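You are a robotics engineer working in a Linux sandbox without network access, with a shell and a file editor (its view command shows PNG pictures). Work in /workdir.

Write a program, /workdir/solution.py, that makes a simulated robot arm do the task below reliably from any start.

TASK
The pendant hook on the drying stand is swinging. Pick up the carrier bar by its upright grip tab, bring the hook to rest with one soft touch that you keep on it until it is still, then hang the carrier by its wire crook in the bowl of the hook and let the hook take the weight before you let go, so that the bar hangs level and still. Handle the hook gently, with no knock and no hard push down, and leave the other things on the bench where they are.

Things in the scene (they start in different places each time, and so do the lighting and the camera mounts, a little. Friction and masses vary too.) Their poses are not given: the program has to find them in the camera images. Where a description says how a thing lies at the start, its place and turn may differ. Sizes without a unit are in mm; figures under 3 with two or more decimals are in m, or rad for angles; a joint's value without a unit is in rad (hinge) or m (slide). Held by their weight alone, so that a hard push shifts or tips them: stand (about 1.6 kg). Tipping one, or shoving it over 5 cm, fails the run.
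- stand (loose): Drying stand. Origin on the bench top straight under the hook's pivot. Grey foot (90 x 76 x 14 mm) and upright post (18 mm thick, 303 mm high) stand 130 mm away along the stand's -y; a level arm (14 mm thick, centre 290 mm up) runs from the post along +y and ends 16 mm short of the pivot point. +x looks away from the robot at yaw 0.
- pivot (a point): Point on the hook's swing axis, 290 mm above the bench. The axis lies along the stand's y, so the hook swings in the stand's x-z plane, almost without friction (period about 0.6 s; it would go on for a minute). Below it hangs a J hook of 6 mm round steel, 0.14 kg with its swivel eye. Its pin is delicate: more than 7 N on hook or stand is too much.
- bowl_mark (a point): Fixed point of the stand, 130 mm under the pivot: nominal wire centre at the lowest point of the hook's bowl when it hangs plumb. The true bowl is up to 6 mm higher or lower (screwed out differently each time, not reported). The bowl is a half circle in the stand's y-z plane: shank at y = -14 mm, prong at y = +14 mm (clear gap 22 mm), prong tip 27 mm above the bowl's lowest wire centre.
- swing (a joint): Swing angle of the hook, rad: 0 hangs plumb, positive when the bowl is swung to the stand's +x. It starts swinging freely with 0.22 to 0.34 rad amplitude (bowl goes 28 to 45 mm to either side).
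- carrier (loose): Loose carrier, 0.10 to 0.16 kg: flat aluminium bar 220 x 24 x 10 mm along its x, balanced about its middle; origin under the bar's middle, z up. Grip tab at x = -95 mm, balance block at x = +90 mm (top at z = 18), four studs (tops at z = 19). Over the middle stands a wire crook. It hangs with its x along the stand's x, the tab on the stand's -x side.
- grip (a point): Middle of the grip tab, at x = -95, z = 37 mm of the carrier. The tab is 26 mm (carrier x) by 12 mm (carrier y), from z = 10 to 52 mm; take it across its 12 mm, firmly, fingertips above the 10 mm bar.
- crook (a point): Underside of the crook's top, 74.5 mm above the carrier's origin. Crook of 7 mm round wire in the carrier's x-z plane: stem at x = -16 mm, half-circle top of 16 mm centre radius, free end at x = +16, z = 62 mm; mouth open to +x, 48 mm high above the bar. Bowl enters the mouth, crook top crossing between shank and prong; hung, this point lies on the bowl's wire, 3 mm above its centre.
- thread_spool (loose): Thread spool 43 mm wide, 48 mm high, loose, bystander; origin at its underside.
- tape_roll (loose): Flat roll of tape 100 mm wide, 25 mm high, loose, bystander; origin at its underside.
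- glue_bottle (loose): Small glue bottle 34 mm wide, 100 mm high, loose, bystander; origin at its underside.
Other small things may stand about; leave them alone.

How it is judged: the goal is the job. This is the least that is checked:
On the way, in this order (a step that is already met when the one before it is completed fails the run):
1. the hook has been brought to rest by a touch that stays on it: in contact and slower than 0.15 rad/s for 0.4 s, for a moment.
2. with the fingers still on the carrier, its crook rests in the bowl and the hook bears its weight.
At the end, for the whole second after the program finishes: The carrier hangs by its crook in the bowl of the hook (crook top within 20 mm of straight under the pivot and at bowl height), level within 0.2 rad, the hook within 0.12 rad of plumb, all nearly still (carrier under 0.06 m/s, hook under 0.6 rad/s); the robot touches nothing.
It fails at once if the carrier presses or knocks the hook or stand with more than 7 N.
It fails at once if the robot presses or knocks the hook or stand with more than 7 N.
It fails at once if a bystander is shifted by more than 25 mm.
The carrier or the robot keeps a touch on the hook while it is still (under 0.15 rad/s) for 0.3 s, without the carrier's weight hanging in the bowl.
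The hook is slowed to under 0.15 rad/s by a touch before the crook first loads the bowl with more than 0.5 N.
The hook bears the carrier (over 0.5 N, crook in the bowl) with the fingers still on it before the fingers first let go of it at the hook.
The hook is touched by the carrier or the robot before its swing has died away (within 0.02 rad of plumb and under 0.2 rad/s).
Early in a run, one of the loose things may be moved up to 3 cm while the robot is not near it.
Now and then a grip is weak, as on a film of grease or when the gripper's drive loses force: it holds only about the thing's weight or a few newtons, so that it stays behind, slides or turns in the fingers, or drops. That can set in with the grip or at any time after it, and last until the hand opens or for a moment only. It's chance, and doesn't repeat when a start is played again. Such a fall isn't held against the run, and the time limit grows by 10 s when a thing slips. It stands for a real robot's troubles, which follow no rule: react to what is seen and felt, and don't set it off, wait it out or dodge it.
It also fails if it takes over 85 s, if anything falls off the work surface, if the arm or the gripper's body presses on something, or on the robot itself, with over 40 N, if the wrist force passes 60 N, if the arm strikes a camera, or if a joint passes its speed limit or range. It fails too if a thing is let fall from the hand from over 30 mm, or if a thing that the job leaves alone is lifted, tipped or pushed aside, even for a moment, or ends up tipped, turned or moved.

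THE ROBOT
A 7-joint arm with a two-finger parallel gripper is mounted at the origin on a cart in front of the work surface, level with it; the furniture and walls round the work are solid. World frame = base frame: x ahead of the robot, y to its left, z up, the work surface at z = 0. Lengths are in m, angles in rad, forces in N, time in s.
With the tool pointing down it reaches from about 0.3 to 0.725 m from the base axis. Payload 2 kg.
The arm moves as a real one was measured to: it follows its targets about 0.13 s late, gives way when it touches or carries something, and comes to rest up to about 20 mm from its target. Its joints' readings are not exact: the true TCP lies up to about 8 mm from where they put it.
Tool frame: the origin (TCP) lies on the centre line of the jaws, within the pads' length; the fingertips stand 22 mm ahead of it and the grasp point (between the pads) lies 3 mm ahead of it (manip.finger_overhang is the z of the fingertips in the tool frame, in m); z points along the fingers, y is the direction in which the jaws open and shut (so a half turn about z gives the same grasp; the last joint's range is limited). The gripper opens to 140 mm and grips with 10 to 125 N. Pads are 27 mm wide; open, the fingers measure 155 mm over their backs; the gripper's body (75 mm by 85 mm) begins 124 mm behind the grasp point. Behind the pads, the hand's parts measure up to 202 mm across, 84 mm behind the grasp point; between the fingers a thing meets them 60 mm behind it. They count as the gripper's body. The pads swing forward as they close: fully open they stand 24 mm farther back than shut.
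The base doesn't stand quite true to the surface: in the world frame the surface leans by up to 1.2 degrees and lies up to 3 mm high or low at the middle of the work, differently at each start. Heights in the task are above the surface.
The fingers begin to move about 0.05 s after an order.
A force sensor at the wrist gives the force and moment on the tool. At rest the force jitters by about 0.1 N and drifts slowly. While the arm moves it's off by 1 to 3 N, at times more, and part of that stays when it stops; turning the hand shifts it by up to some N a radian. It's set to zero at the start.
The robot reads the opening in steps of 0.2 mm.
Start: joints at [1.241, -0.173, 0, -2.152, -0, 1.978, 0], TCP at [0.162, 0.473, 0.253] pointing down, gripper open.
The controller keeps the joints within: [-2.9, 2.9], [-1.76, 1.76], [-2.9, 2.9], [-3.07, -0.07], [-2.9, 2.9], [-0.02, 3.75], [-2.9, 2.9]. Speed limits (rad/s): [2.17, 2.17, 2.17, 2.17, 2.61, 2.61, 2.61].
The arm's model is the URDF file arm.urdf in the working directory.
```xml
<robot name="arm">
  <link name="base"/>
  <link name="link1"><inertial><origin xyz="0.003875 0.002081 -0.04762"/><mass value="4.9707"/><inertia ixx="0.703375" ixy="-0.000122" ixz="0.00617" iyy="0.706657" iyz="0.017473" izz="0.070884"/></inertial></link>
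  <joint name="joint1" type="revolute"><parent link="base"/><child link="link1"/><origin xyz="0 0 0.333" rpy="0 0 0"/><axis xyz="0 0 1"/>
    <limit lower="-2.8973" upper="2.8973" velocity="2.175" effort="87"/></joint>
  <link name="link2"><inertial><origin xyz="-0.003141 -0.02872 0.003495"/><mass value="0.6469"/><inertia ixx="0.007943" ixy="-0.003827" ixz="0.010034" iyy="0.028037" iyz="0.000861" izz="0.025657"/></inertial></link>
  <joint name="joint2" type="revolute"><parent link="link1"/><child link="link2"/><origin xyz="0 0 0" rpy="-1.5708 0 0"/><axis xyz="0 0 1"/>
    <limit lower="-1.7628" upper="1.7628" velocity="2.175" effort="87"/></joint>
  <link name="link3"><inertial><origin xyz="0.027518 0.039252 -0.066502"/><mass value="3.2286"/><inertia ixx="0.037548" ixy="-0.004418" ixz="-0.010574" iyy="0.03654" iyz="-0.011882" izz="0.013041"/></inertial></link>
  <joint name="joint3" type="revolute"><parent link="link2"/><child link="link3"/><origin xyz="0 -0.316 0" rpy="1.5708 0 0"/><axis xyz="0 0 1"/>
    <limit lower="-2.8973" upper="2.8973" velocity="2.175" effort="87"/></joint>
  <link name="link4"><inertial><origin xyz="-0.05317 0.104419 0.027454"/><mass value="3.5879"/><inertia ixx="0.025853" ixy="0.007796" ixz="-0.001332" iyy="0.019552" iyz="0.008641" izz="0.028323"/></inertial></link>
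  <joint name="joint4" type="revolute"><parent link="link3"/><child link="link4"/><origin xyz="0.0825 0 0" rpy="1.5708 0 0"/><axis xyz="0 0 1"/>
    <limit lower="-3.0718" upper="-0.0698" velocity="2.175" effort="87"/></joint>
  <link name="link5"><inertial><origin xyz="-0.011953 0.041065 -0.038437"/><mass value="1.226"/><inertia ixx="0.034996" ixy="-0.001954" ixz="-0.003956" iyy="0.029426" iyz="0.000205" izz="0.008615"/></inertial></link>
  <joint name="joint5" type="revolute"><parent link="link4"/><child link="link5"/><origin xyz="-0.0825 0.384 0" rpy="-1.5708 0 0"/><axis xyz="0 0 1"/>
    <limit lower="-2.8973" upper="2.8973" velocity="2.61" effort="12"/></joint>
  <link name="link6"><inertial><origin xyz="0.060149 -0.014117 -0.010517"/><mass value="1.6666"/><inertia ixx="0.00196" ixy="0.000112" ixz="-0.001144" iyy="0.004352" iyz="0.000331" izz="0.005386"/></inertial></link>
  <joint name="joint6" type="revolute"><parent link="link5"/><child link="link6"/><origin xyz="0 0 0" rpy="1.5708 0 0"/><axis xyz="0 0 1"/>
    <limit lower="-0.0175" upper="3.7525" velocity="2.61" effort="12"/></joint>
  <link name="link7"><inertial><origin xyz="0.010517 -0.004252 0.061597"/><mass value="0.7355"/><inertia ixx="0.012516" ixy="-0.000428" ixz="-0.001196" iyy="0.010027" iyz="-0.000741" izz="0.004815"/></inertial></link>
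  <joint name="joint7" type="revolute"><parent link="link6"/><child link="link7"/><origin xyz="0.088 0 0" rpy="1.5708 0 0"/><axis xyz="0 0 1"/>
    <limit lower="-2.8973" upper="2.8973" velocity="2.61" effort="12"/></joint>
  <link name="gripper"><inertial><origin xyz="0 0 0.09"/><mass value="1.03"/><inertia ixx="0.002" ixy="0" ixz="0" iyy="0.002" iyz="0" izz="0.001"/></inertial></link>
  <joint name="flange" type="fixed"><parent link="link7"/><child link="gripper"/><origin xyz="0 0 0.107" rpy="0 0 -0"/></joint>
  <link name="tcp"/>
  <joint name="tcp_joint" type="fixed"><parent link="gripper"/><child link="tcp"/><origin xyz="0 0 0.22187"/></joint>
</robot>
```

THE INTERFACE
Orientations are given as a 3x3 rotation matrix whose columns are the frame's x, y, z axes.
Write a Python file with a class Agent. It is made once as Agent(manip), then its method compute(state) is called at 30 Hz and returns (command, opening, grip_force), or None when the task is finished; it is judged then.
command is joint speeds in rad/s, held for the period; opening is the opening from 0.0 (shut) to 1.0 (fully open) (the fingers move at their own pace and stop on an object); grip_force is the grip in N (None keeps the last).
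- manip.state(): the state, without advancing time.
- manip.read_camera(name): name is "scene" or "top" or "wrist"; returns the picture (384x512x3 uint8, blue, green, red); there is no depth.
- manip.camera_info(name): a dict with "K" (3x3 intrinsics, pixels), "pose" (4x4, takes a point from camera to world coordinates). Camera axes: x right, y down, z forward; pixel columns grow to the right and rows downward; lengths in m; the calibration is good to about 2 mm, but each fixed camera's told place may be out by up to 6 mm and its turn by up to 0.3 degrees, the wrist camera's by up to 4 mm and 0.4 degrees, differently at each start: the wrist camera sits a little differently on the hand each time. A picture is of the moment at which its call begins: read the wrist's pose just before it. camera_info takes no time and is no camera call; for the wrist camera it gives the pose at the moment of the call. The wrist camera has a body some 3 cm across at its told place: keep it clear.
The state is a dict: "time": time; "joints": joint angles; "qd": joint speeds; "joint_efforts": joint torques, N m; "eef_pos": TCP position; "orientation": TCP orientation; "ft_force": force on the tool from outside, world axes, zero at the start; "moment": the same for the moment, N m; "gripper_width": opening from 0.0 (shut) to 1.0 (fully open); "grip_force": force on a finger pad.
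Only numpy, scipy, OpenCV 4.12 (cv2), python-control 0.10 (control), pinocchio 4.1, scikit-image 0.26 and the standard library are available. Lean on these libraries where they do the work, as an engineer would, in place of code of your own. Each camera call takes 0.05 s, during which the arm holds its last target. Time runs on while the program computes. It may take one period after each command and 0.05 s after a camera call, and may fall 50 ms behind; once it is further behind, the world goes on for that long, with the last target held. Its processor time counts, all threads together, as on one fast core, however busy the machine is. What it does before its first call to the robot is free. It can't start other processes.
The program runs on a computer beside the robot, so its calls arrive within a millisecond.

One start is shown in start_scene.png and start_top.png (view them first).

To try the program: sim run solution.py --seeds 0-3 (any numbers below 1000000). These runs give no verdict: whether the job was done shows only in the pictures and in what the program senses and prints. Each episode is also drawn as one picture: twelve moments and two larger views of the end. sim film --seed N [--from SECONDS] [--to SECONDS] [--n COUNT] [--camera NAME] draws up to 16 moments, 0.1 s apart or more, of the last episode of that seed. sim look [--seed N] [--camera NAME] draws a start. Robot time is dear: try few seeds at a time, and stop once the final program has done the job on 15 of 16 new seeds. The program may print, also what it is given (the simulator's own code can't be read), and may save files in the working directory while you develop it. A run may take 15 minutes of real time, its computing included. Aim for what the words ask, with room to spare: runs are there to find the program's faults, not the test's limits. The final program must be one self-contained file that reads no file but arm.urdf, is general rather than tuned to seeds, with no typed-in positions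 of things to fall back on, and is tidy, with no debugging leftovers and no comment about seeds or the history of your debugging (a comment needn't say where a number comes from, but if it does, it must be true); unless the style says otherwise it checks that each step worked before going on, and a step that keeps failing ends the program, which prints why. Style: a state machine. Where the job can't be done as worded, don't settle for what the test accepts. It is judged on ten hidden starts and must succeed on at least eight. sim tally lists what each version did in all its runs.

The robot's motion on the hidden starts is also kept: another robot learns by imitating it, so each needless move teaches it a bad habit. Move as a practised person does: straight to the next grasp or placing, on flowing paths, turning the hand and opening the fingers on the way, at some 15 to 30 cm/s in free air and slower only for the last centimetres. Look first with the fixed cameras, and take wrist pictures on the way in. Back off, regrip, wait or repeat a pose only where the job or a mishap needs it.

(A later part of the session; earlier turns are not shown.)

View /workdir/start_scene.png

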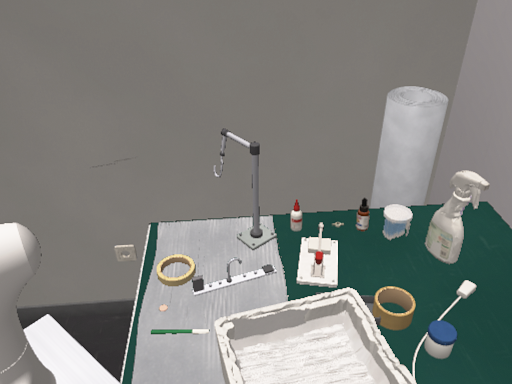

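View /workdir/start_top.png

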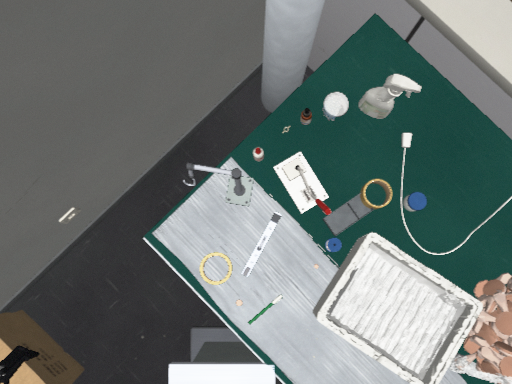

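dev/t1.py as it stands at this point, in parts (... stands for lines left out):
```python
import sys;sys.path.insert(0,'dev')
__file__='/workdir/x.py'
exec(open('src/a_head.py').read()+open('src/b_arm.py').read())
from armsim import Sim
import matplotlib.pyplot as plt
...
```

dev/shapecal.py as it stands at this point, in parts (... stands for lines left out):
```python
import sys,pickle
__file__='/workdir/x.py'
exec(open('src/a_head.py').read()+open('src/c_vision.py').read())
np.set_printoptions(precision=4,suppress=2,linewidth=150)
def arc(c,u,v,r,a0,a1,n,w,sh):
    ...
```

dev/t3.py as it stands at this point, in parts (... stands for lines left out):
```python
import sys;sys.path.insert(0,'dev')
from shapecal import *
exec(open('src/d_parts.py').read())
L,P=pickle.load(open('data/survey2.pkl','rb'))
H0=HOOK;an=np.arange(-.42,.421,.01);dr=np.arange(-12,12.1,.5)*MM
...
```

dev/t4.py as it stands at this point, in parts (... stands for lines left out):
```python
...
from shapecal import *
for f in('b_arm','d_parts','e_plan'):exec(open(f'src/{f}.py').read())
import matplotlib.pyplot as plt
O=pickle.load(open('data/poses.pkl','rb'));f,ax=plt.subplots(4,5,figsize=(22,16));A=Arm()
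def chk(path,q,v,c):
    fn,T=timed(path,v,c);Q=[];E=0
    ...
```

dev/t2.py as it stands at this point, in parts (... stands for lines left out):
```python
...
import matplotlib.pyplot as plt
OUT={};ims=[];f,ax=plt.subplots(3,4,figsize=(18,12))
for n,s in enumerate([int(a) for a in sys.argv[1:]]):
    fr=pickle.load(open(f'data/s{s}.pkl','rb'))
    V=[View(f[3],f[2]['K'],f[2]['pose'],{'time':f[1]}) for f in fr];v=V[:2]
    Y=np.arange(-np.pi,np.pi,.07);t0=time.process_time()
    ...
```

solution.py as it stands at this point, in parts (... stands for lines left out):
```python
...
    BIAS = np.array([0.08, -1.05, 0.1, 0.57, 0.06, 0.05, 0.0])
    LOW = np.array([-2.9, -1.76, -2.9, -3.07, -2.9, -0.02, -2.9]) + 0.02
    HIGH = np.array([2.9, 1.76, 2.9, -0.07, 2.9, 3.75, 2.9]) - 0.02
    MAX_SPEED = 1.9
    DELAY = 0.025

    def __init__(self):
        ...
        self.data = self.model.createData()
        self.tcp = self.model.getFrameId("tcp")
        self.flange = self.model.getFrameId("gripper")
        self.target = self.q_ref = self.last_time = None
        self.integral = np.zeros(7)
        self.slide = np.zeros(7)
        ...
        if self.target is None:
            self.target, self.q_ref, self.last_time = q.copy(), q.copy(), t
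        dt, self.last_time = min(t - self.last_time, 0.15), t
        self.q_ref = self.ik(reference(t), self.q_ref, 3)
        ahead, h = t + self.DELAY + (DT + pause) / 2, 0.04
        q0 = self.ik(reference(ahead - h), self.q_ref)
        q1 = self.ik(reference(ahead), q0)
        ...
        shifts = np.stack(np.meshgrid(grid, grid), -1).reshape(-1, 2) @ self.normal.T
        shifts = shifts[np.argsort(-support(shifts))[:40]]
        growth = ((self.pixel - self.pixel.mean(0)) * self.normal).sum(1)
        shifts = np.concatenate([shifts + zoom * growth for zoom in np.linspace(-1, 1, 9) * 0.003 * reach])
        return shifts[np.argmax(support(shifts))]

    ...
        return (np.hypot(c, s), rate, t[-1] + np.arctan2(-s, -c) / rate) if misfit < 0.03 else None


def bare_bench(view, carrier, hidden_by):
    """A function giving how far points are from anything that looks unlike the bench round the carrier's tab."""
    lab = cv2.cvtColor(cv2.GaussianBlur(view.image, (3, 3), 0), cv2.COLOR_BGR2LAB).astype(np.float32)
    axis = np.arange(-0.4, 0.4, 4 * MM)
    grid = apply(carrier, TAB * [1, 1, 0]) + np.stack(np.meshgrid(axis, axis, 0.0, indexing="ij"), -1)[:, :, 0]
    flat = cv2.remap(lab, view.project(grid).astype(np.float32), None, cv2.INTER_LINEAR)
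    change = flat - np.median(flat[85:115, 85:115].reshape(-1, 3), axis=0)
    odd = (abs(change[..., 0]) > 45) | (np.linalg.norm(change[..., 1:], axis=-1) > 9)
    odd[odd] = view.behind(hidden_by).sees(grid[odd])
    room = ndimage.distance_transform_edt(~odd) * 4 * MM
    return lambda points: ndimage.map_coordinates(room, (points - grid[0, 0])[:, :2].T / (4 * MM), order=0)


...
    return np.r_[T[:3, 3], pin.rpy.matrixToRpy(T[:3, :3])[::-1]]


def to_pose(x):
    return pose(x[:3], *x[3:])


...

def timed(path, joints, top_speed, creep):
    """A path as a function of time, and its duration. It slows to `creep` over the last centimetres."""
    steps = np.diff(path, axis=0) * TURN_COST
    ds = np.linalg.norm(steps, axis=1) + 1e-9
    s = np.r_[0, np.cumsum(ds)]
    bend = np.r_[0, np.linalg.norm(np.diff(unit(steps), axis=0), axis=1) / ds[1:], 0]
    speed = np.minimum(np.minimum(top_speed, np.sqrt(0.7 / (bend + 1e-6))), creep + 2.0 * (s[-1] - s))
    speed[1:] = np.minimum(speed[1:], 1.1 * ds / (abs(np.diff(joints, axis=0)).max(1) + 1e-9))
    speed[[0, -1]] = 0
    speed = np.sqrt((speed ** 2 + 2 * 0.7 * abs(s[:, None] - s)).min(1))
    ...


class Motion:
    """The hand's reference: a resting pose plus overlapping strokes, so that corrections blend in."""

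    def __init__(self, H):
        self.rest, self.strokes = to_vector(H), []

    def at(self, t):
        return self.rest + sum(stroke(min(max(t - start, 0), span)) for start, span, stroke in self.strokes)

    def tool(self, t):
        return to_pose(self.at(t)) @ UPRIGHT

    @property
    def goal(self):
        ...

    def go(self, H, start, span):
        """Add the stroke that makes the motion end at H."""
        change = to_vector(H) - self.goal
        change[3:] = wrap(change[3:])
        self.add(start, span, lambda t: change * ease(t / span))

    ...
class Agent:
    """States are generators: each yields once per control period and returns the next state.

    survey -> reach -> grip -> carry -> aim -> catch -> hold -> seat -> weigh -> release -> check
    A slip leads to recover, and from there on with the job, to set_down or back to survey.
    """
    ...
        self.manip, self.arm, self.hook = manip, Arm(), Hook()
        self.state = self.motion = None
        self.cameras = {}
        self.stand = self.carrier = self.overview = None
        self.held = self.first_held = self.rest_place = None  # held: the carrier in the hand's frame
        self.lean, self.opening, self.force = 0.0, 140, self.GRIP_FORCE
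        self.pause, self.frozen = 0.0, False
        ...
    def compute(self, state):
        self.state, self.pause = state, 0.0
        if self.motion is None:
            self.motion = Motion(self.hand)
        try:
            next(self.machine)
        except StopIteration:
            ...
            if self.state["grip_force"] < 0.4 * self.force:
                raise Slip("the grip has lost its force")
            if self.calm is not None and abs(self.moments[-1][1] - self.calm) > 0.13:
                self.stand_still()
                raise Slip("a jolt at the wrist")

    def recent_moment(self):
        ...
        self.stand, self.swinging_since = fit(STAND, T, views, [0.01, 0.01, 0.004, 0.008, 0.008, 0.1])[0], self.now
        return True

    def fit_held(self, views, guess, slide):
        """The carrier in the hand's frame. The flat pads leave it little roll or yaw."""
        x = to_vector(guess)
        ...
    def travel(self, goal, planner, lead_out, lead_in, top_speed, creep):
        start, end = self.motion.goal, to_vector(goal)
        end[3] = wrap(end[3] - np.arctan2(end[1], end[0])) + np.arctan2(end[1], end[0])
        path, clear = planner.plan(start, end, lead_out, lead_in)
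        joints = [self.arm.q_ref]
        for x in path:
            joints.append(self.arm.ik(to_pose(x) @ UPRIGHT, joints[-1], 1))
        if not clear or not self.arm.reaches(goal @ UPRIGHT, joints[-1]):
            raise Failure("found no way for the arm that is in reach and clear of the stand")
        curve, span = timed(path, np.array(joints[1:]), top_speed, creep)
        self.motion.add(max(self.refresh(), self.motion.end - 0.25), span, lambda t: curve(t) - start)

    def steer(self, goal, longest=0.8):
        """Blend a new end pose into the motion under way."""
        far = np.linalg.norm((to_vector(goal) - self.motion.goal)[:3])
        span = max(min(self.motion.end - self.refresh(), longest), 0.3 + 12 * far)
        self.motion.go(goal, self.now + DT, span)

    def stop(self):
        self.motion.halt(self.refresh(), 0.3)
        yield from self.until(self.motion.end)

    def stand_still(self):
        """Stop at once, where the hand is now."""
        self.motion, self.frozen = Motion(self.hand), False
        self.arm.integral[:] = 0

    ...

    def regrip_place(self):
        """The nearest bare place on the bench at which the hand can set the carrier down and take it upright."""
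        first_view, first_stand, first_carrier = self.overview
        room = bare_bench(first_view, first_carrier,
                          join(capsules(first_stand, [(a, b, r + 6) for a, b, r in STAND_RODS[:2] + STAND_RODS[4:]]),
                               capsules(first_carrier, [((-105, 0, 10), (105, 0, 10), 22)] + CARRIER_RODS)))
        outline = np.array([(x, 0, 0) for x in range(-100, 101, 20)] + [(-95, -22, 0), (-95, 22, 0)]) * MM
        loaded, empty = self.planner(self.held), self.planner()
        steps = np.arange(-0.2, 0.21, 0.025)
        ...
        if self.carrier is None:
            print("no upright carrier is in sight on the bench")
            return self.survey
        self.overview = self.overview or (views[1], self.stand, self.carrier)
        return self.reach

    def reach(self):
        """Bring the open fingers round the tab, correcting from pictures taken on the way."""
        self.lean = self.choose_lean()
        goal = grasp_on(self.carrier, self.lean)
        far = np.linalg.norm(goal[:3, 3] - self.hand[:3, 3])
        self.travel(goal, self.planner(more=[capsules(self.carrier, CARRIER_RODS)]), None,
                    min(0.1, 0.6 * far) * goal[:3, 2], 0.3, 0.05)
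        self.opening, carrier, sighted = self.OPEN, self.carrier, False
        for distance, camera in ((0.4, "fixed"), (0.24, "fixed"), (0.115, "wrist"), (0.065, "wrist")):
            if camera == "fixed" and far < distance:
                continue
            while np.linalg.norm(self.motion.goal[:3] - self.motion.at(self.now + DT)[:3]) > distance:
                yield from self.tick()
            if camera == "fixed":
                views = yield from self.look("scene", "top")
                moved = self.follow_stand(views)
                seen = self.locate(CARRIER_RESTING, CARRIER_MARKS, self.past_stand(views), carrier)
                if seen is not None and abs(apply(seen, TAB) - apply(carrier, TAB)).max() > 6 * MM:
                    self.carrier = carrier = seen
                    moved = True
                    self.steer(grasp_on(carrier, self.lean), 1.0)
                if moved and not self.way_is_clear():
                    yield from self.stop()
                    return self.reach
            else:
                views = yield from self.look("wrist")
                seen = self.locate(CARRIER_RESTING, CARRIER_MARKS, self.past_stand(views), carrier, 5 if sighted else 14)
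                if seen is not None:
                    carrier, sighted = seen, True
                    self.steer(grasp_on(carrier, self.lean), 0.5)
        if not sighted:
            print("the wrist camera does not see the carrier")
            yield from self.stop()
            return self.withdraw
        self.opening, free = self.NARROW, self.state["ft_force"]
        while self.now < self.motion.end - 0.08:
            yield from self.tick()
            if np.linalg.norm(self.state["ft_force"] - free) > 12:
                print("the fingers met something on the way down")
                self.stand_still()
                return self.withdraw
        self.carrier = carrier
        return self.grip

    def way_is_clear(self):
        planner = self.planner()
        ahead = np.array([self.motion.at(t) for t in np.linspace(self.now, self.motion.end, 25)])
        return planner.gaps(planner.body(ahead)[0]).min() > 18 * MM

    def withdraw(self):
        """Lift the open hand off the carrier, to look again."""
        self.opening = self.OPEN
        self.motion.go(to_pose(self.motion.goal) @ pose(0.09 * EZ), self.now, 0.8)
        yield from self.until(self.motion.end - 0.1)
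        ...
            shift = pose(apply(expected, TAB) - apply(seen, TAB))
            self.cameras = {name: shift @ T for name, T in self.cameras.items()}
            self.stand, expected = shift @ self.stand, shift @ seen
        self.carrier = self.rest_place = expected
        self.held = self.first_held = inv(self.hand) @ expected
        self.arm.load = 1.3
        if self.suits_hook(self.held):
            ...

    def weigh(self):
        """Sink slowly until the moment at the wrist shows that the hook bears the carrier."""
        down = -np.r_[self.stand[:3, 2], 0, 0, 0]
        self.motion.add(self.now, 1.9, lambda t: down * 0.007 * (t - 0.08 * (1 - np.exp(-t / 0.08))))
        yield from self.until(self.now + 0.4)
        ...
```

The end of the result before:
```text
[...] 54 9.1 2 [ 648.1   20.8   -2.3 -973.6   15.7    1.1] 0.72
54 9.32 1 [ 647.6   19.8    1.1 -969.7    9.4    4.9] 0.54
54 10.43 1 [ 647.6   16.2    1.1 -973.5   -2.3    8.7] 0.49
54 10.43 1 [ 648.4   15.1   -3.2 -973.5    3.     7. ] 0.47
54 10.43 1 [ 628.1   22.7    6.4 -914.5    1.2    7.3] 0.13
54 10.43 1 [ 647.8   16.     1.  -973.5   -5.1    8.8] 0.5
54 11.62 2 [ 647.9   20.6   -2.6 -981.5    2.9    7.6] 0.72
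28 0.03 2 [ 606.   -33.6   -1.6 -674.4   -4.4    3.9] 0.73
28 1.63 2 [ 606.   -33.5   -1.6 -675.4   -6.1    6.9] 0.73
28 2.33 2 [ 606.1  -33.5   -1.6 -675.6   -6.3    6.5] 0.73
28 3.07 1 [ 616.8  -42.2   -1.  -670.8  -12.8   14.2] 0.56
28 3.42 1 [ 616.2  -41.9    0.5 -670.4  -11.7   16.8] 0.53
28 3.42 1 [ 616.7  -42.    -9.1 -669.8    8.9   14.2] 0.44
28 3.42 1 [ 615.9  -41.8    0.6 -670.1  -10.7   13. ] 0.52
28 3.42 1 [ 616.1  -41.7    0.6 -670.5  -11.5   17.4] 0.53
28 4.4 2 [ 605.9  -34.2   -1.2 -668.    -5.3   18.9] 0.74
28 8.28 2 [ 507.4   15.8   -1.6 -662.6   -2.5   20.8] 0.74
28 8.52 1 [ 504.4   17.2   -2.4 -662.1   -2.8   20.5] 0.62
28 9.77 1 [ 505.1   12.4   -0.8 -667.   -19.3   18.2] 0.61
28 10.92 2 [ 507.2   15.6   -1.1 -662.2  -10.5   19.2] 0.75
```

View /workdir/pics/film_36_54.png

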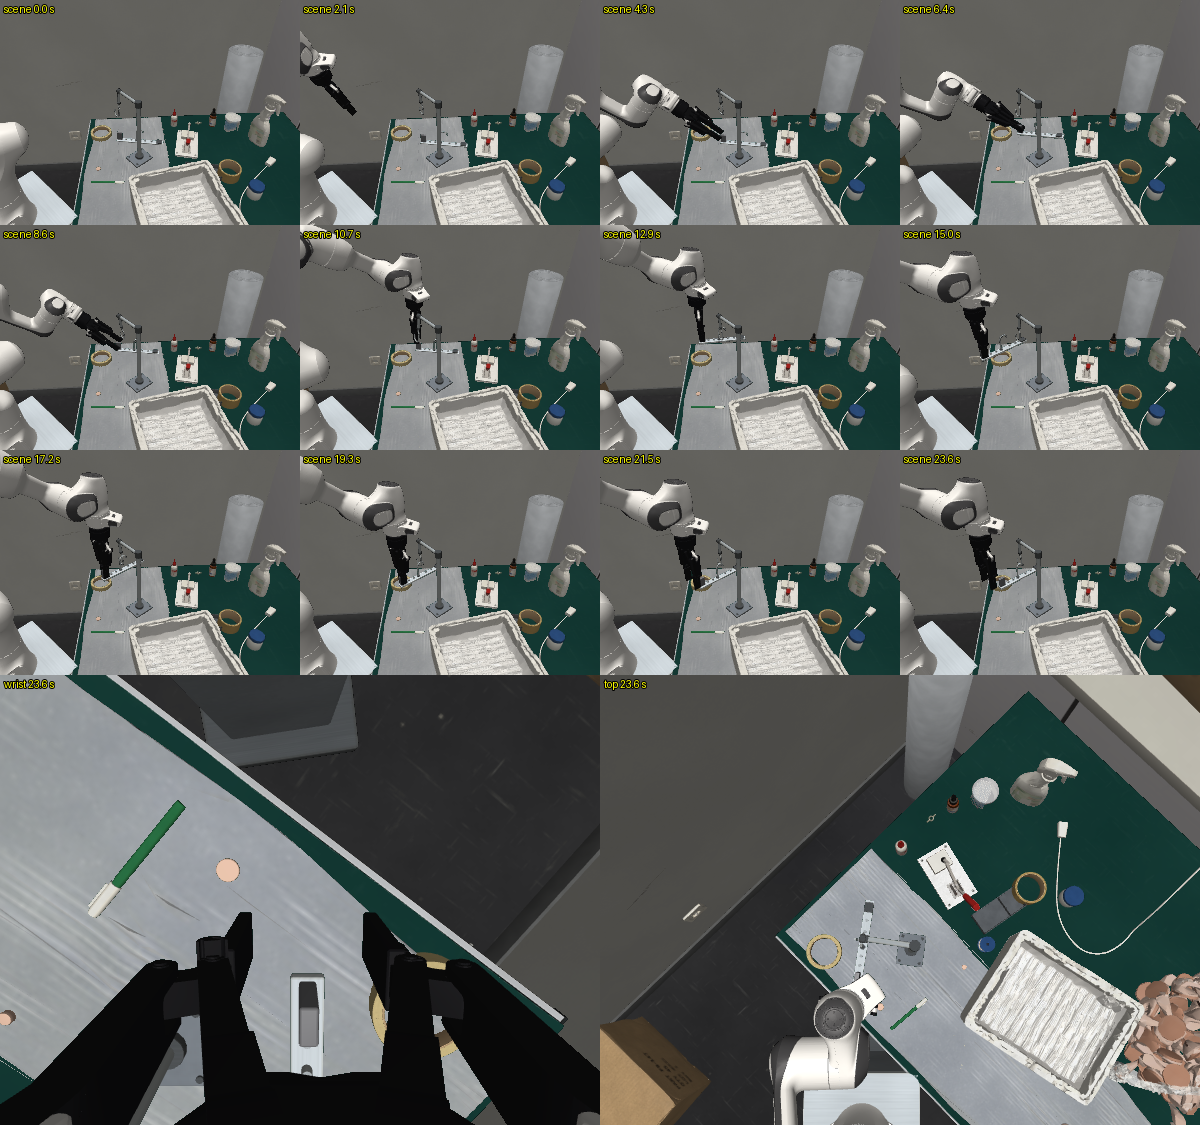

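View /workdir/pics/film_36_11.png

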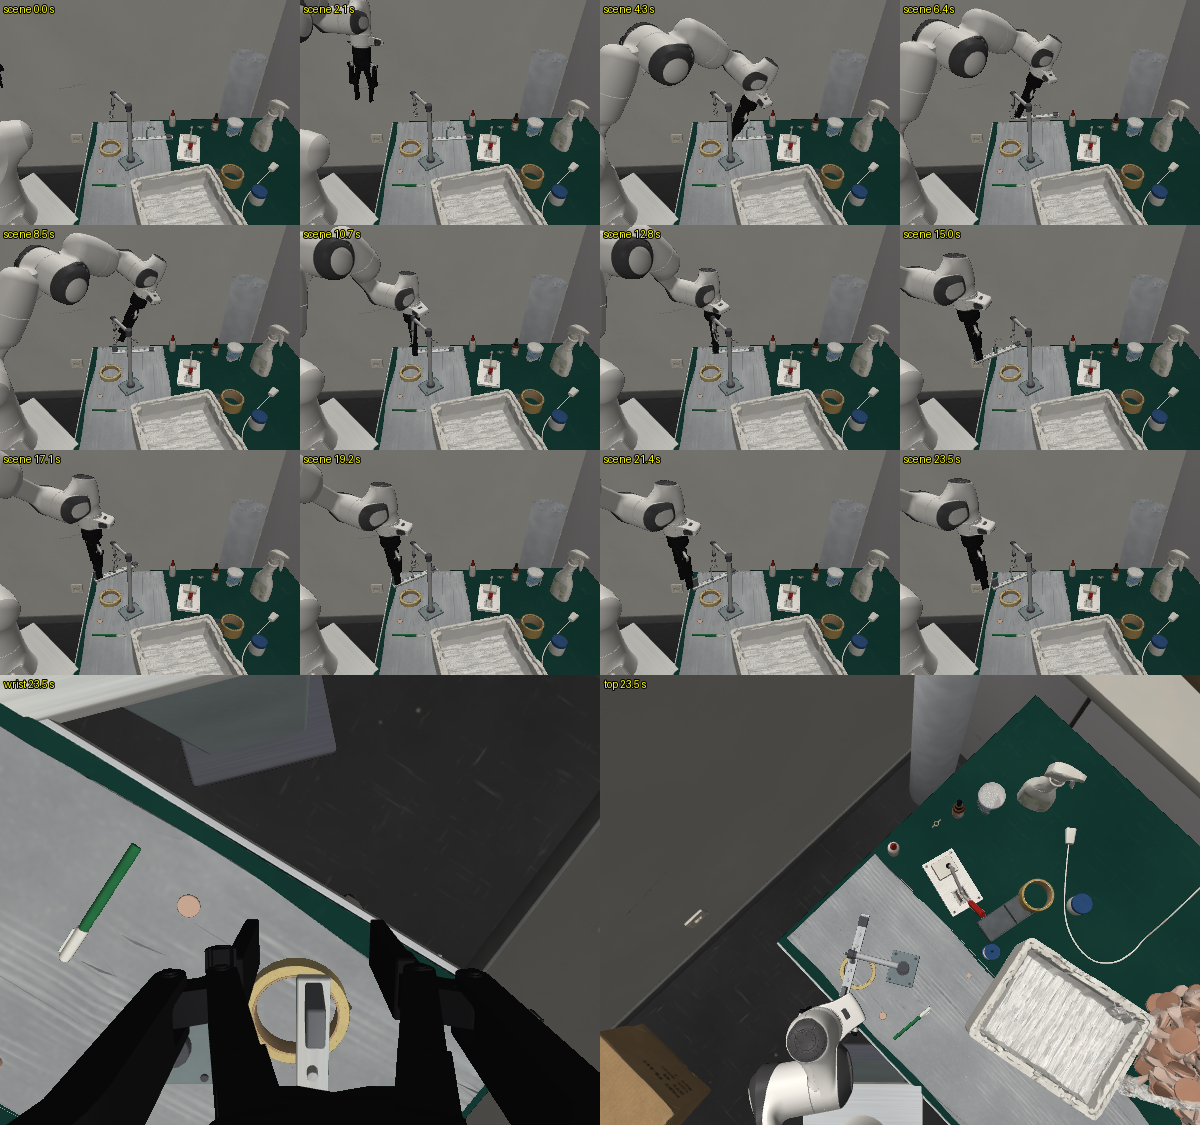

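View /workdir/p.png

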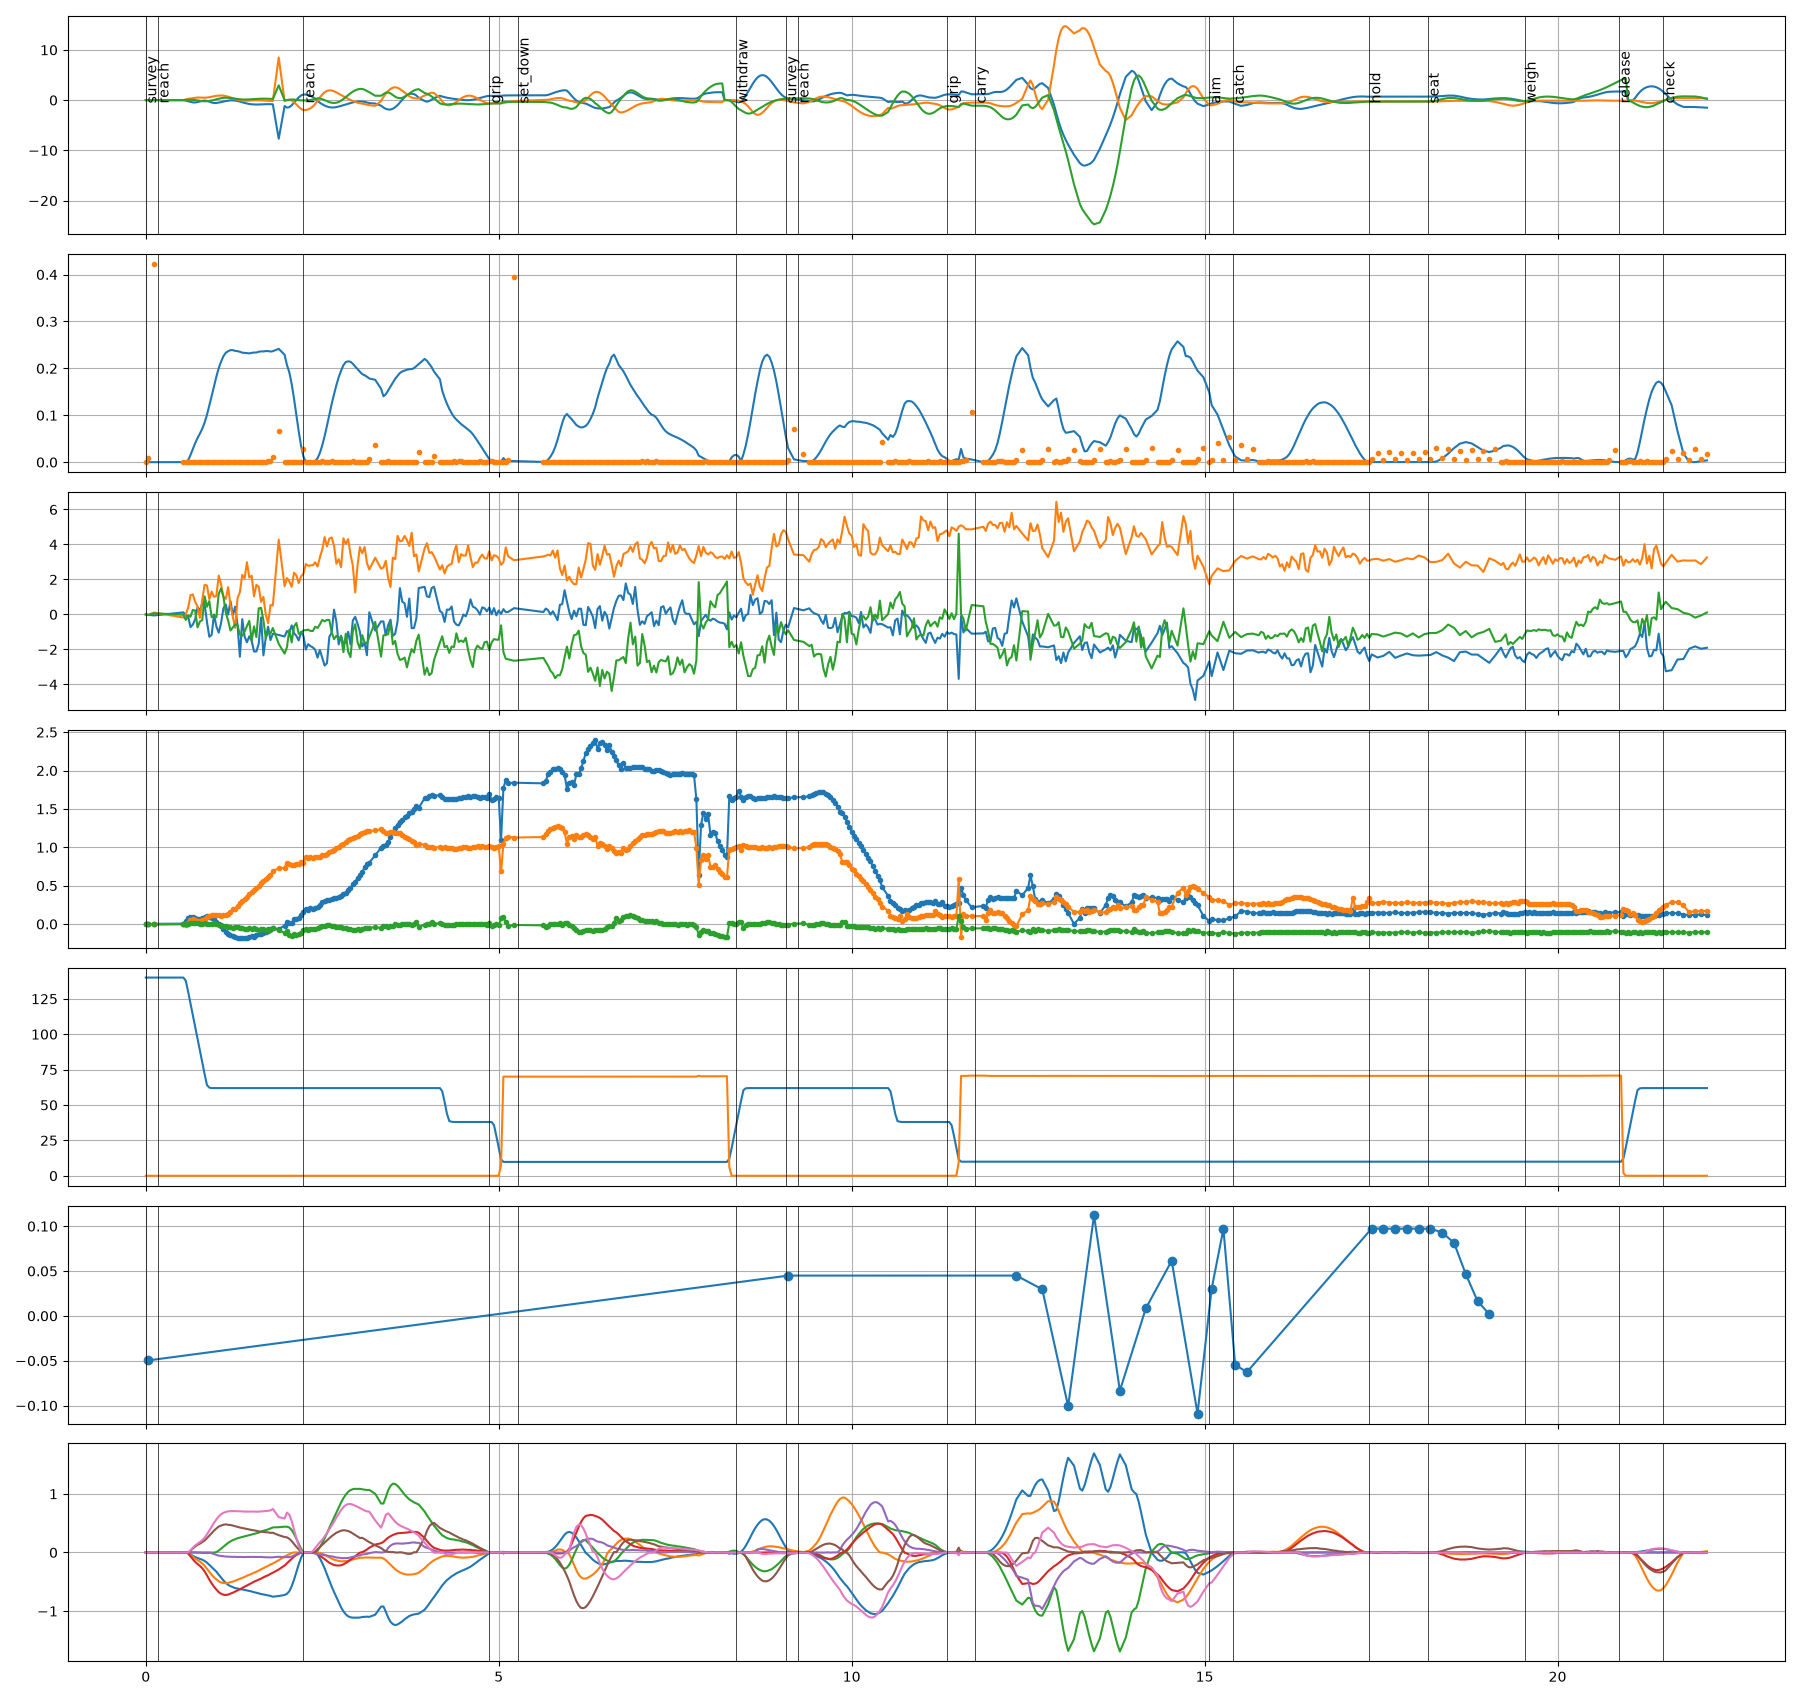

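```bash
cd /workdir; python3 - <<'E'
def edit(f,*pairs):
    s=open(f).read()
    for a,b in pairs:
        assert s.count(a)==1,(f,a,s.count(a))
        s=s.replace(a,b)
    open(f,'w').write(s)
s=open('src/b_arm.py').read()
a=s.index('    def ik(');b=s.index('    def limbs')
s=s[:a]+'''    def ik(self, T, twists, q, steps=2):
        """Joints for tool pose T, with the upper arm and the forearm twisted as nearly as may be by `twists`."""
        weight = np.array([10, 10, 10, 1, 1, 1.0])
        pull, wanted = np.zeros(7), np.zeros(7)
        pull[self.TWISTS], wanted[self.TWISTS] = 0.015 ** 2, twists
        for _ in range(steps):
            J = weight[:, None] * self.jacobian(q, self.tcp)
            now = self.data.oMf[self.tcp]
            error = weight * np.r_[T[:3, 3] - now.translation, pin.log3(T[:3, :3] @ now.rotation.T)]
            step = np.linalg.solve(J.T @ J + np.diag(pull + 1e-4), J.T @ error + pull * (wanted - q))
            q = np.clip(q + step / max(1.0, abs(step).max() / 0.4), self.LOW, self.HIGH)
        return q

    def posture(self, T):
        """The least twisted joints for tool pose T; None if it is out of reach."""
        bearing = np.arctan2(T[1, 3], T[0, 3])
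        q = self.ik(T, (0, 0), np.array([bearing, 0.2, 0, -2.4, 0, 2.6, wrap(bearing - yaw_of(T))]), 40)
        return q if self.at(T, q) else None

    def at(self, T, q):
        pin.framesForwardKinematics(self.model, self.data, q)
        miss = abs(offset(T, self.data.oMf[self.tcp].homogeneous))
        return miss[:3].max() < 0.004 and miss[3:].max() < 0.04

    def trace(self, poses, twists):
        """Joints along tool poses, the twists changing evenly to those of the last; None if that fails."""
        last = self.posture(poses[-1])
        if last is None:
            return None
        twists, joints = np.linspace(twists, last[self.TWISTS], len(poses)), [self.q_ref]
        for T, wanted in zip(poses, twists):
            joints.append(self.ik(T, wanted, joints[-1]))
        return (np.array(joints[1:]), twists) if all(map(self.at, poses[::5], joints[1::5])) else None

'''+s[b:]
s=s.replace("    MAX_SPEED = 1.9\n","    TWISTS = [2, 4]\n    MAX_SPEED = 1.9\n").replace("self.ik(reference(","self.ik(*reference(")
s=s.replace("self.target = self.q_ref = self.last_time = None","self.target = self.q_ref = self.last_time = None")
open('src/b_arm.py','w').write(s)

edit('src/e_plan.py',
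("def to_pose(x):\n    return pose(x[:3], *x[3:])","def to_pose(x):\n    return pose(x[:3], *x[3:6])"),
("    steps = np.diff(path, axis=0) * TURN_COST","    steps = np.diff(path[:, :6], axis=0) * TURN_COST"),
("1.1 * ds /","0.9 * ds /"),
('''    """The hand's reference: a resting pose plus overlapping strokes, so that corrections blend in."""

    def __init__(self, H):
        self.rest, self.strokes = to_vector(H), []
''','''    """The reference (hand pose, then the arm's two twists) as overlapping strokes, so that corrections blend in."""

    def __init__(self, H, twists):
        self.rest, self.strokes = np.r_[to_vector(H), twists], []
'''),
("        return to_pose(self.at(t)) @ UPRIGHT\n","        x = self.at(t)\n        return to_pose(x) @ UPRIGHT, x[6:]\n"),
("change = to_vector(H) - self.goal\n","change = np.r_[to_vector(H) - self.goal[:6], 0, 0]\n"),
)
edit('src/c_vision.py',("np.linspace(-1, 1, 9) * 0.003 * reach","np.linspace(-1, 1, 7) * min(0.003 * reach, 0.03)"))
edit('src/d_parts.py',
('''def bare_bench(view, carrier, hidden_by):''','''def bare_bench(views, carrier):'''),
('''    lab = cv2.cvtColor(cv2.GaussianBlur(view.image, (3, 3), 0), cv2.COLOR_BGR2LAB).astype(np.float32)
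''',''),
('''    flat = cv2.remap(lab, view.project(grid).astype(np.float32), None, cv2.INTER_LINEAR)
    change = flat - np.median(flat[85:115, 85:115].reshape(-1, 3), axis=0)
    odd = (abs(change[..., 0]) > 45) | (np.linalg.norm(change[..., 1:], axis=-1) > 9)
    odd[odd] = view.behind(hidden_by).sees(grid[odd])
    room = ndimage.distance_transform_edt(~odd) * 4 * MM
''','''    taken, bench = np.zeros(grid.shape[:2], bool), None
    for view in views:
        lab = cv2.cvtColor(cv2.GaussianBlur(view.image, (3, 3), 0), cv2.COLOR_BGR2LAB).astype(np.float32)
        flat = cv2.remap(lab, view.project(grid).astype(np.float32), None, cv2.INTER_LINEAR)
        if bench is None:
            bench = np.median(flat[85:115, 85:115].reshape(-1, 3), axis=0)
        change = flat - bench
        odd = ~taken & ((abs(change[..., 0]) > 45) | (np.linalg.norm(change[..., 1:], axis=-1) > 9))
        if odd.any():
            taken[odd] = view.sees(grid[odd])
    room = ndimage.distance_transform_edt(~taken) * 4 * MM
'''))
s=open('src/f_agent.py').read()
a=s.index('    def reach(');b=s.index('    def withdraw(')
s=s[:a]+'''    def reach(self):
        """Head for the tab, looking again on the way in case the carrier or the stand has been moved."""
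        self.lean = self.choose_lean()
        goal = grasp_on(self.carrier, self.lean)
        far = np.linalg.norm(goal[:3, 3] - self.hand[:3, 3])
        self.travel(goal, self.planner(more=[capsules(self.carrier, CARRIER_RODS)]), None,
                    min(0.1, 0.6 * far) * goal[:3, 2], 0.3, 0.05)
        self.opening = self.OPEN
        for distance in (0.42, 0.22) if far > 0.3 else ():
            yield from self.within(distance)
            views = yield from self.look("scene", "top")
            moved = self.follow_stand(views)
            seen = self.locate(CARRIER_RESTING, CARRIER_MARKS, self.past_stand(views), self.carrier)
            if seen is not None and abs(apply(seen, TAB) - apply(self.carrier, TAB)).max() > 6 * MM:
                self.carrier, moved = seen, True
                self.steer(grasp_on(seen, self.lean), 1.0)
            self.keep_overview(views[1])
            if moved and not self.way_is_clear():
                yield from self.stop()
                return self.reach
        return self.descend

    def descend(self):
        """Bring the open fingers round the tab, guided by the wrist camera."""
        carrier = None
        for distance in (0.115, 0.07):
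            yield from self.within(distance)
            view, = self.past_stand((yield from self.look("wrist")))
            seen = self.sight(view, self.carrier if carrier is None else carrier)
            if seen is not None:
                carrier = seen
                self.steer(grasp_on(carrier, self.lean), 0.5)
                if np.linalg.norm(apply(seen, TAB) - apply(self.carrier, TAB)) > 0.018 and not self.way_is_clear():
                    print("the carrier has been moved close to the stand")
                    yield from self.stop()
                    return self.survey
        if carrier is None:
            print("the wrist camera does not see the carrier")
            yield from self.stop()
            return self.withdraw
        free = self.state["ft_force"]
        while self.now < self.motion.end - 0.08:
            if abs(apply(inv(carrier), self.hand[:3, 3])[1]) < 4 * MM:
                self.opening = self.NARROW
            yield from self.tick()
            if np.linalg.norm(self.state["ft_force"] - free) > 12:
                print("the fingers met something on the way down")
                self.stand_still()
                return self.withdraw
        return self.grip

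'''+s[b:]
open('src/f_agent.py','w').write(s)
edit('src/f_agent.py',
("self.motion = Motion(self.hand)\n        try","self.stand_still()\n        try"),
("self.motion, self.frozen = Motion(self.hand), False","self.motion, self.frozen = Motion(self.hand, self.state[\"joints\"][Arm.TWISTS]), False"),
("survey -> reach -> grip","survey -> reach -> descend -> grip"),
('''        path, clear = planner.plan(start, end, lead_out, lead_in)
        joints = [self.arm.q_ref]
        for x in path:
            joints.append(self.arm.ik(to_pose(x) @ UPRIGHT, joints[-1], 1))
        if not clear or not self.arm.reaches(goal @ UPRIGHT, joints[-1]):
            raise Failure("found no way for the arm that is in reach and clear of the stand")
        curve, span = timed(path, np.array(joints[1:]), top_speed, creep)
''','''        path, clear = planner.plan(start[:6], end, lead_out, lead_in)
        traced = self.arm.trace([to_pose(x) @ UPRIGHT for x in path], start[6:]) if clear else None
        if traced is None:
            raise Failure("found no way for the arm that is in reach and clear of the stand")
        joints, twists = traced
        curve, span = timed(np.c_[path, twists], joints, top_speed, creep)
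'''),
("far = np.linalg.norm((to_vector(goal) - self.motion.goal)[:3])","far = np.linalg.norm(goal[:3, 3] - self.motion.goal[:3])"),
("down = -np.r_[self.stand[:3, 2], 0, 0, 0]","down = -np.r_[self.stand[:3, 2], np.zeros(5)]"),
('''    def stop(self):''','''    def within(self, distance):
        while np.linalg.norm((self.motion.goal - self.motion.at(self.now + DT))[:6] * TURN_COST) > distance:
            yield from self.tick()

    def way_is_clear(self):
        planner = self.planner()
        ahead = np.array([self.motion.at(t)[:6] for t in np.linspace(self.now, self.motion.end, 25)])
        return planner.gaps(planner.body(ahead)[0]).min() > 15 * MM

    def stop(self):'''),
('''    def fit_held(''','''    def sight(self, view, guess):
        """The carrier in a wrist picture, or None. Its height is kept near what the fixed cameras gave."""
        spread = [0.01, 0.01, 0.003, 0.008, 0.008, 0.05]
        T, quality = fit(CARRIER_RESTING, guess, [view], spread, 14)
        if quality < self.FOUND + 0.08:
            wide = fit(CARRIER_RESTING, guess, [view], 3 * np.array(spread) * [1, 1, 0.1, 0.3, 0.3, 0.3], 44)[0]
            T, quality = max((T, quality), fit(CARRIER_RESTING, wide, [view], spread, 8), key=lambda each: each[1])
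        if quality < self.FOUND:
            return None
        tab, level = apply(T, TAB), apply(self.carrier, TAB)[2]
        ray = tab - view.T[:3, 3]
        tab += ray / ray[2] * (level + 0.7 * np.clip(tab[2] - level, -6 * MM, 6 * MM) - tab[2])
        return pose(tab, yaw_of(T)) @ pose(-TAB)

    def keep_overview(self, view):
        """Remember a top view of the bench, with the arm, the stand's top and the carrier left out."""
        a, b, radius = view.blockers
        view = copy(view)
        view.blockers = join((a, b, radius + 0.07),
                             capsules(self.stand, [(a, b, r + 6) for a, b, r in STAND_RODS[:2] + STAND_RODS[4:]]),
                             capsules(self.carrier, [((-105, 0, 10), (105, 0, 10), 22)] + CARRIER_RODS))
        self.overviews = self.overviews[:1] + [view]

    def fit_held('''),
('''        first_view, first_stand, first_carrier = self.overview
        room = bare_bench(first_view, first_carrier,
                          join(capsules(first_stand, [(a, b, r + 6) for a, b, r in STAND_RODS[:2] + STAND_RODS[4:]]),
                               capsules(first_carrier, [((-105, 0, 10), (105, 0, 10), 22)] + CARRIER_RODS)))
''','''        room = bare_bench(self.overviews, self.carrier)
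'''),
("        self.overview = self.overview or (views[1], self.stand, self.carrier)\n","        self.keep_overview(views[1])\n"),
("        self.stand = self.carrier = self.overview = None\n","        self.stand = self.carrier = None\n        self.overviews = []\n"),
("        self.carrier = self.rest_place = expected\n","        self.carrier = self.rest_place = expected\n"),
)
E
cat src/[a-f]_*.py > solution.py
cat > dev/t8.py <<'E'
# offline: plan whole sequences on random layouts, report failures, clearance and joint speeds
import sys,pickle,time;sys.path.insert(0,'/workdir')
from solution import *
O=pickle.load(open('data/poses.pkl','rb'));rng=np.random.default_rng(int(sys.argv[1]))
class M:
    def state(s):return dict(time=0.)
def run(a,v):
    q=a.arm.q_ref;Q=[]
    for t in np.arange(0,a.motion.end+.1,DT):
        for k in range(3):q=a.arm.ik(*a.motion.tool(t),q,3)
        Q.append(q)
    T=a.motion.end;a.arm.q_ref=q;a.motion.forget(99);return f'{v} T{T:.1f} qd{abs(np.diff(Q,axis=0)).max()*30:.1f} tw{abs(np.array(Q)[:,[2,4]]).max():.1f}'
cases=[(s,)+O[s] for s in (11,28,50,54,59)]
for k in range(int(sys.argv[2])):
    s=rng.choice([11,28,50,54,59,9,8]);S,C=O[s];C=pose(np.r_[rng.uniform(-.04,.04,2),0])@C@pose(yaw=rng.uniform(-.25,.25))
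    if segment_distance(apply(S,np.array([0,-.13,0])),*capsules(C,[((-110,0,0),(110,0,0),1)])[:2])[0]>.08:cases.append((s,S,C))
for s,S,C in cases:
    a=Agent(M());a.state=dict(time=0.);a.stand,a.carrier=S,C;a.arm.q_ref=np.array([1.241,-.1737,0,-2.1528,0,1.9783,0]);a.motion=Motion(pose((.162,.473,.253),1.241),(0,0));o=[]
    fr=pickle.load(open(f'data/s{s}.pkl','rb'))[1];a.carrier=O[s][1];a.keep_overview(View(fr[3],fr[2]['K'],fr[2]['pose'],0,None,capsules(pose((0,2,0)),hand_rods(100))));a.carrier=C
    try:
      for rep in range(2):
        a.lean=a.choose_lean();G=grasp_on(a.carrier,a.lean);far=np.linalg.norm(G[:3,3]-a.motion.goal[:3])
        a.travel(G,a.planner(more=[capsules(a.carrier,CARRIER_RODS)]),None,min(.1,.6*far)*G[:3,2],.3,.05);o.append(run(a,f'lean{a.lean}'))
        a.held=inv(G)@a.carrier
        if a.suits_hook(a.held):
            a.travel(a.aim_pose(),a.planner(a.held),.04*EZ,None,.27,.08);o.append(run(a,f'carry room{a.room_at_hook(a.held)*1e3:.0f}'));break
        P=a.regrip_place();a.travel(P@inv(a.held),a.planner(a.held),.03*EZ,.04*EZ,.24,.02);o.append(run(a,'down'));a.carrier=P
        a.motion.go(to_pose(a.motion.goal)@pose(.09*EZ),0,.8);o.append(run(a,'up')+f' cl{a.planner().clearance(to_pose(a.motion.goal))*1e3:.0f}')
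    except Failure as e:o.append('FAIL '+str(e))
    print(s,(apply(inv(S)@C,TAB)[:2]*1e3).round(),' | '.join(o))
E
OMP_NUM_THREADS=1 python3 dev/t8.py 0 50
```

```text
11 [75. -7.] lean-0.45 T4.0 qd0.7 tw0.2 | FAIL there is no free place to set the carrier down and take it upright
28 [-32. -15.] lean0.75 T4.0 qd0.9 tw1.7 | down T2.3 qd0.8 tw1.7 | up T0.8 qd0.9 tw1.5 cl137 | lean0 T2.6 qd0.9 tw1.2 | carry room22 T1.3 qd0.5 tw0.0
50 [-100.  -47.] lean0.15 T3.4 qd0.7 tw0.1 | carry room22 T1.5 qd0.9 tw0.1
54 [ 6. 22.] lean0.6 T3.8 qd0.9 tw1.1 | down T2.7 qd0.8 tw1.1 | up T0.8 qd0.6 tw1.1 cl95 | lean0 T2.2 qd0.9 tw1.0 | carry room22 T2.0 qd0.8 tw0.0
59 [   1. -232.] lean0 T3.8 qd0.8 tw0.0 | carry room22 T2.8 qd0.8 tw0.0
9 [-106. -244.] lean0 T3.7 qd0.7 tw0.0 | carry room22 T2.4 qd0.8 tw0.0
8 [-150. -163.] lean0 T3.6 qd0.7 tw0.0 | carry room22 T2.1 qd0.9 tw0.0
9 [-122. -177.] lean0 T3.5 qd0.7 tw0.0 | carry room22 T2.2 qd0.8 tw0.0
9 [-127. -194.] lean0 T3.5 qd0.7 tw0.0 | carry room22 T2.2 qd0.9 tw0.0
9 [-101. -214.] lean0 T3.6 qd0.7 tw0.0 | carry room22 T2.4 qd0.8 tw0.0
11 [83.  2.] lean-0.3 T3.9 qd0.6 tw0.2 | FAIL there is no free place to set the carrier down and take it upright
11 [48.  8.] lean-0.6 T3.9 qd0.9 tw0.2 | FAIL there is no free place to set the carrier down and take it upright
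50 [-94. -24.] lean0.15 T3.4 qd0.7 tw0.1 | carry room22 T1.6 qd0.9 tw0.1
59 [ -27. -212.] lean-0.3 T3.8 qd0.9 tw0.2 | down T2.2 qd0.9 tw0.2 | up T0.8 qd0.5 tw0.0 cl65 | lean0 T1.6 qd0.9 tw0.0 | carry room22 T2.9 qd0.9 tw0.0
50 [-108.  -38.] lean0.15 T3.3 qd0.8 tw0.0 | carry room22 T1.6 qd0.9 tw0.1
50 [-113.  -37.] lean0 T3.4 qd0.7 tw0.0 | carry room22 T1.4 qd0.8 tw0.0
9 [-127. -246.] lean0 T3.6 qd0.7 tw0.0 | carry room22 T2.3 qd0.9 tw0.0
9 [-126. -222.] lean0 T3.6 qd0.7 tw0.0 | carry room22 T2.3 qd0.8 tw0.0
8 [-104. -203.] lean0 T3.9 qd0.7 tw0.0 | carry room22 T2.4 qd0.8 tw0.0
54 [17.  8.] lean0.75 T4.1 qd0.9 tw1.0 | down T2.7 qd0.7 tw1.0 | up T0.8 qd0.4 tw0.7 cl141 | lean0 T2.1 qd0.9 tw0.7 | carry room22 T2.2 qd0.9 tw0.0
59 [  48. -234.] lean-0.15 T3.9 qd0.8 tw0.1 | down T2.6 qd0.7 tw0.1 | up T0.8 qd0.6 tw0.1 cl161 | lean0 T1.4 qd0.8 tw0.1 | carry room22 T2.6 qd0.9 tw0.0
54 [26.  6.] lean0.9 T4.2 qd0.9 tw1.7 | down T2.8 qd0.9 tw1.7 | up T0.8 qd0.4 tw0.6 cl159 | lean0 T2.1 qd0.9 tw0.6 | carry room22 T2.3 qd0.9 tw0.0
59 [  -4. -243.] lean0 T3.7 qd0.8 tw0.0 | carry room22 T2.7 qd0.9 tw0.0
50 [-64. -51.] lean0.3 T3.5 qd0.7 tw0.0 | carry room22 T1.7 qd0.9 tw0.1
8 [-155. -195.] lean0 T3.7 qd0.8 tw0.0 | carry room22 T2.2 qd0.9 tw0.0
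11 [81. -6.] lean-0.3 T3.8 qd0.6 tw0.1 | FAIL there is no free place to set the carrier down and take it upright
50 [-132.  -59.] lean0 T3.3 qd0.8 tw0.0 | carry room22 T1.4 qd0.8 tw0.0
59 [ -47. -218.] lean0.45 T3.4 qd0.9 tw1.5 | down T3.2 qd2.3 tw1.5 | up T0.8 qd8.3 tw0.5 cl72 | lean0 T1.8 qd0.9 tw0.1 | carry room22 T2.7 qd0.9 tw0.0
8 [-128. -234.] lean0 T3.8 qd0.8 tw0.0 | carry room22 T2.3 qd0.9 tw0.0
50 [-75. -28.] lean0.3 T3.4 qd0.7 tw0.5 | carry room22 T1.7 qd0.9 tw0.5
8 [-108. -151.] lean0 T3.7 qd0.7 tw0.0 | carry room22 T2.3 qd0.8 tw0.0
50 [-115.    6.] lean0 T3.3 qd0.7 tw0.0 | carry room22 T1.4 qd0.8 tw0.0
54 [41. 46.] lean0.45 T3.7 qd0.9 tw0.6 | down T2.5 qd0.7 tw0.7 | up T0.8 qd0.5 tw0.6 cl90 | lean0 T1.8 qd0.9 tw0.6 | carry room22 T2.1 qd0.9 tw0.0
8 [-182. -165.] lean0 T3.6 qd0.8 tw0.0 | carry room22 T2.1 qd0.9 tw0.0
9 [ -81. -274.] lean0 T3.7 qd0.7 tw0.0 | carry room22 T2.5 qd0.9 tw0.0
59 [ -25. -255.] lean0 T3.6 qd0.8 tw0.0 | carry room22 T2.7 qd0.9 tw0.0
11 [ 90. -15.] lean-0.3 T4.0 qd0.6 tw0.2 | down T2.7 qd0.5 tw0.3 | up T0.8 qd0.5 tw0.3 cl28 | lean0 T1.6 qd0.8 tw0.2 | carry room22 T2.0 qd0.8 tw0.0
8 [-149. -194.] lean0 T3.7 qd0.8 tw0.0 | carry room22 T2.2 qd0.9 tw0.0
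11 [ 54. -32.] lean-0.45 T4.0 qd0.7 tw0.2 | FAIL there is no free place to set the carrier down and take it upright
54 [15. 64.] lean0.3 T3.6 qd0.8 tw0.5 | down T2.4 qd0.8 tw0.5 | up T0.8 qd0.5 tw0.4 cl99 | lean0 T1.6 qd0.9 tw0.3 | carry room22 T2.2 qd0.9 tw0.0
11 [85. 35.] lean-0.45 T3.9 qd0.6 tw0.3 | FAIL there is no free place to set the carrier down and take it upright
54 [11. 66.] lean0.3 T3.6 qd0.9 tw0.5 | down T2.3 qd0.4 tw0.5 | up T0.8 qd0.5 tw0.3 cl103 | lean0 T1.6 qd0.9 tw0.3 | carry room22 T2.2 qd0.9 tw0.0
9 [-120. -261.] lean0 T3.7 qd0.7 tw0.0 | carry room22 T2.4 qd0.9 tw0.0
54 [31. 70.] lean0.3 T3.6 qd0.9 tw0.4 | down T2.1 qd0.5 tw0.4 | up T0.8 qd0.5 tw0.4 cl94 | lean0 T1.6 qd0.9 tw0.3 | carry room22 T2.2 qd0.9 tw0.0
28 [ 12. -27.] lean0.9 T4.3 qd0.9 tw1.8 | down T2.7 qd0.8 tw1.9 | up T0.8 qd1.0 tw1.9 cl-1000 | lean0 T3.2 qd0.9 tw1.5 | carry room22 T1.3 qd0.6 tw0.0
54 [-10.  50.] lean0.45 T3.5 qd0.9 tw0.9 | down T2.5 qd0.8 tw0.9 | up T0.8 qd0.5 tw0.7 cl97 | lean0 T1.8 qd0.9 tw0.6 | carry room22 T2.1 qd0.8 tw0.0
54 [-18. -11.] lean0.75 T3.9 qd0.9 tw1.6 | down T2.6 qd0.9 tw1.6 | up T0.8 qd0.5 tw1.2 cl116 | lean0 T2.4 qd0.9 tw1.0 | carry room22 T2.1 qd0.8 tw0.0
59 [ -13. -264.] lean0 T3.6 qd0.8 tw0.0 | carry room22 T2.7 qd0.9 tw0.0
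8 [-175. -224.] lean0 T3.8 qd0.8 tw0.0 | carry room22 T2.2 qd0.9 tw0.0
```

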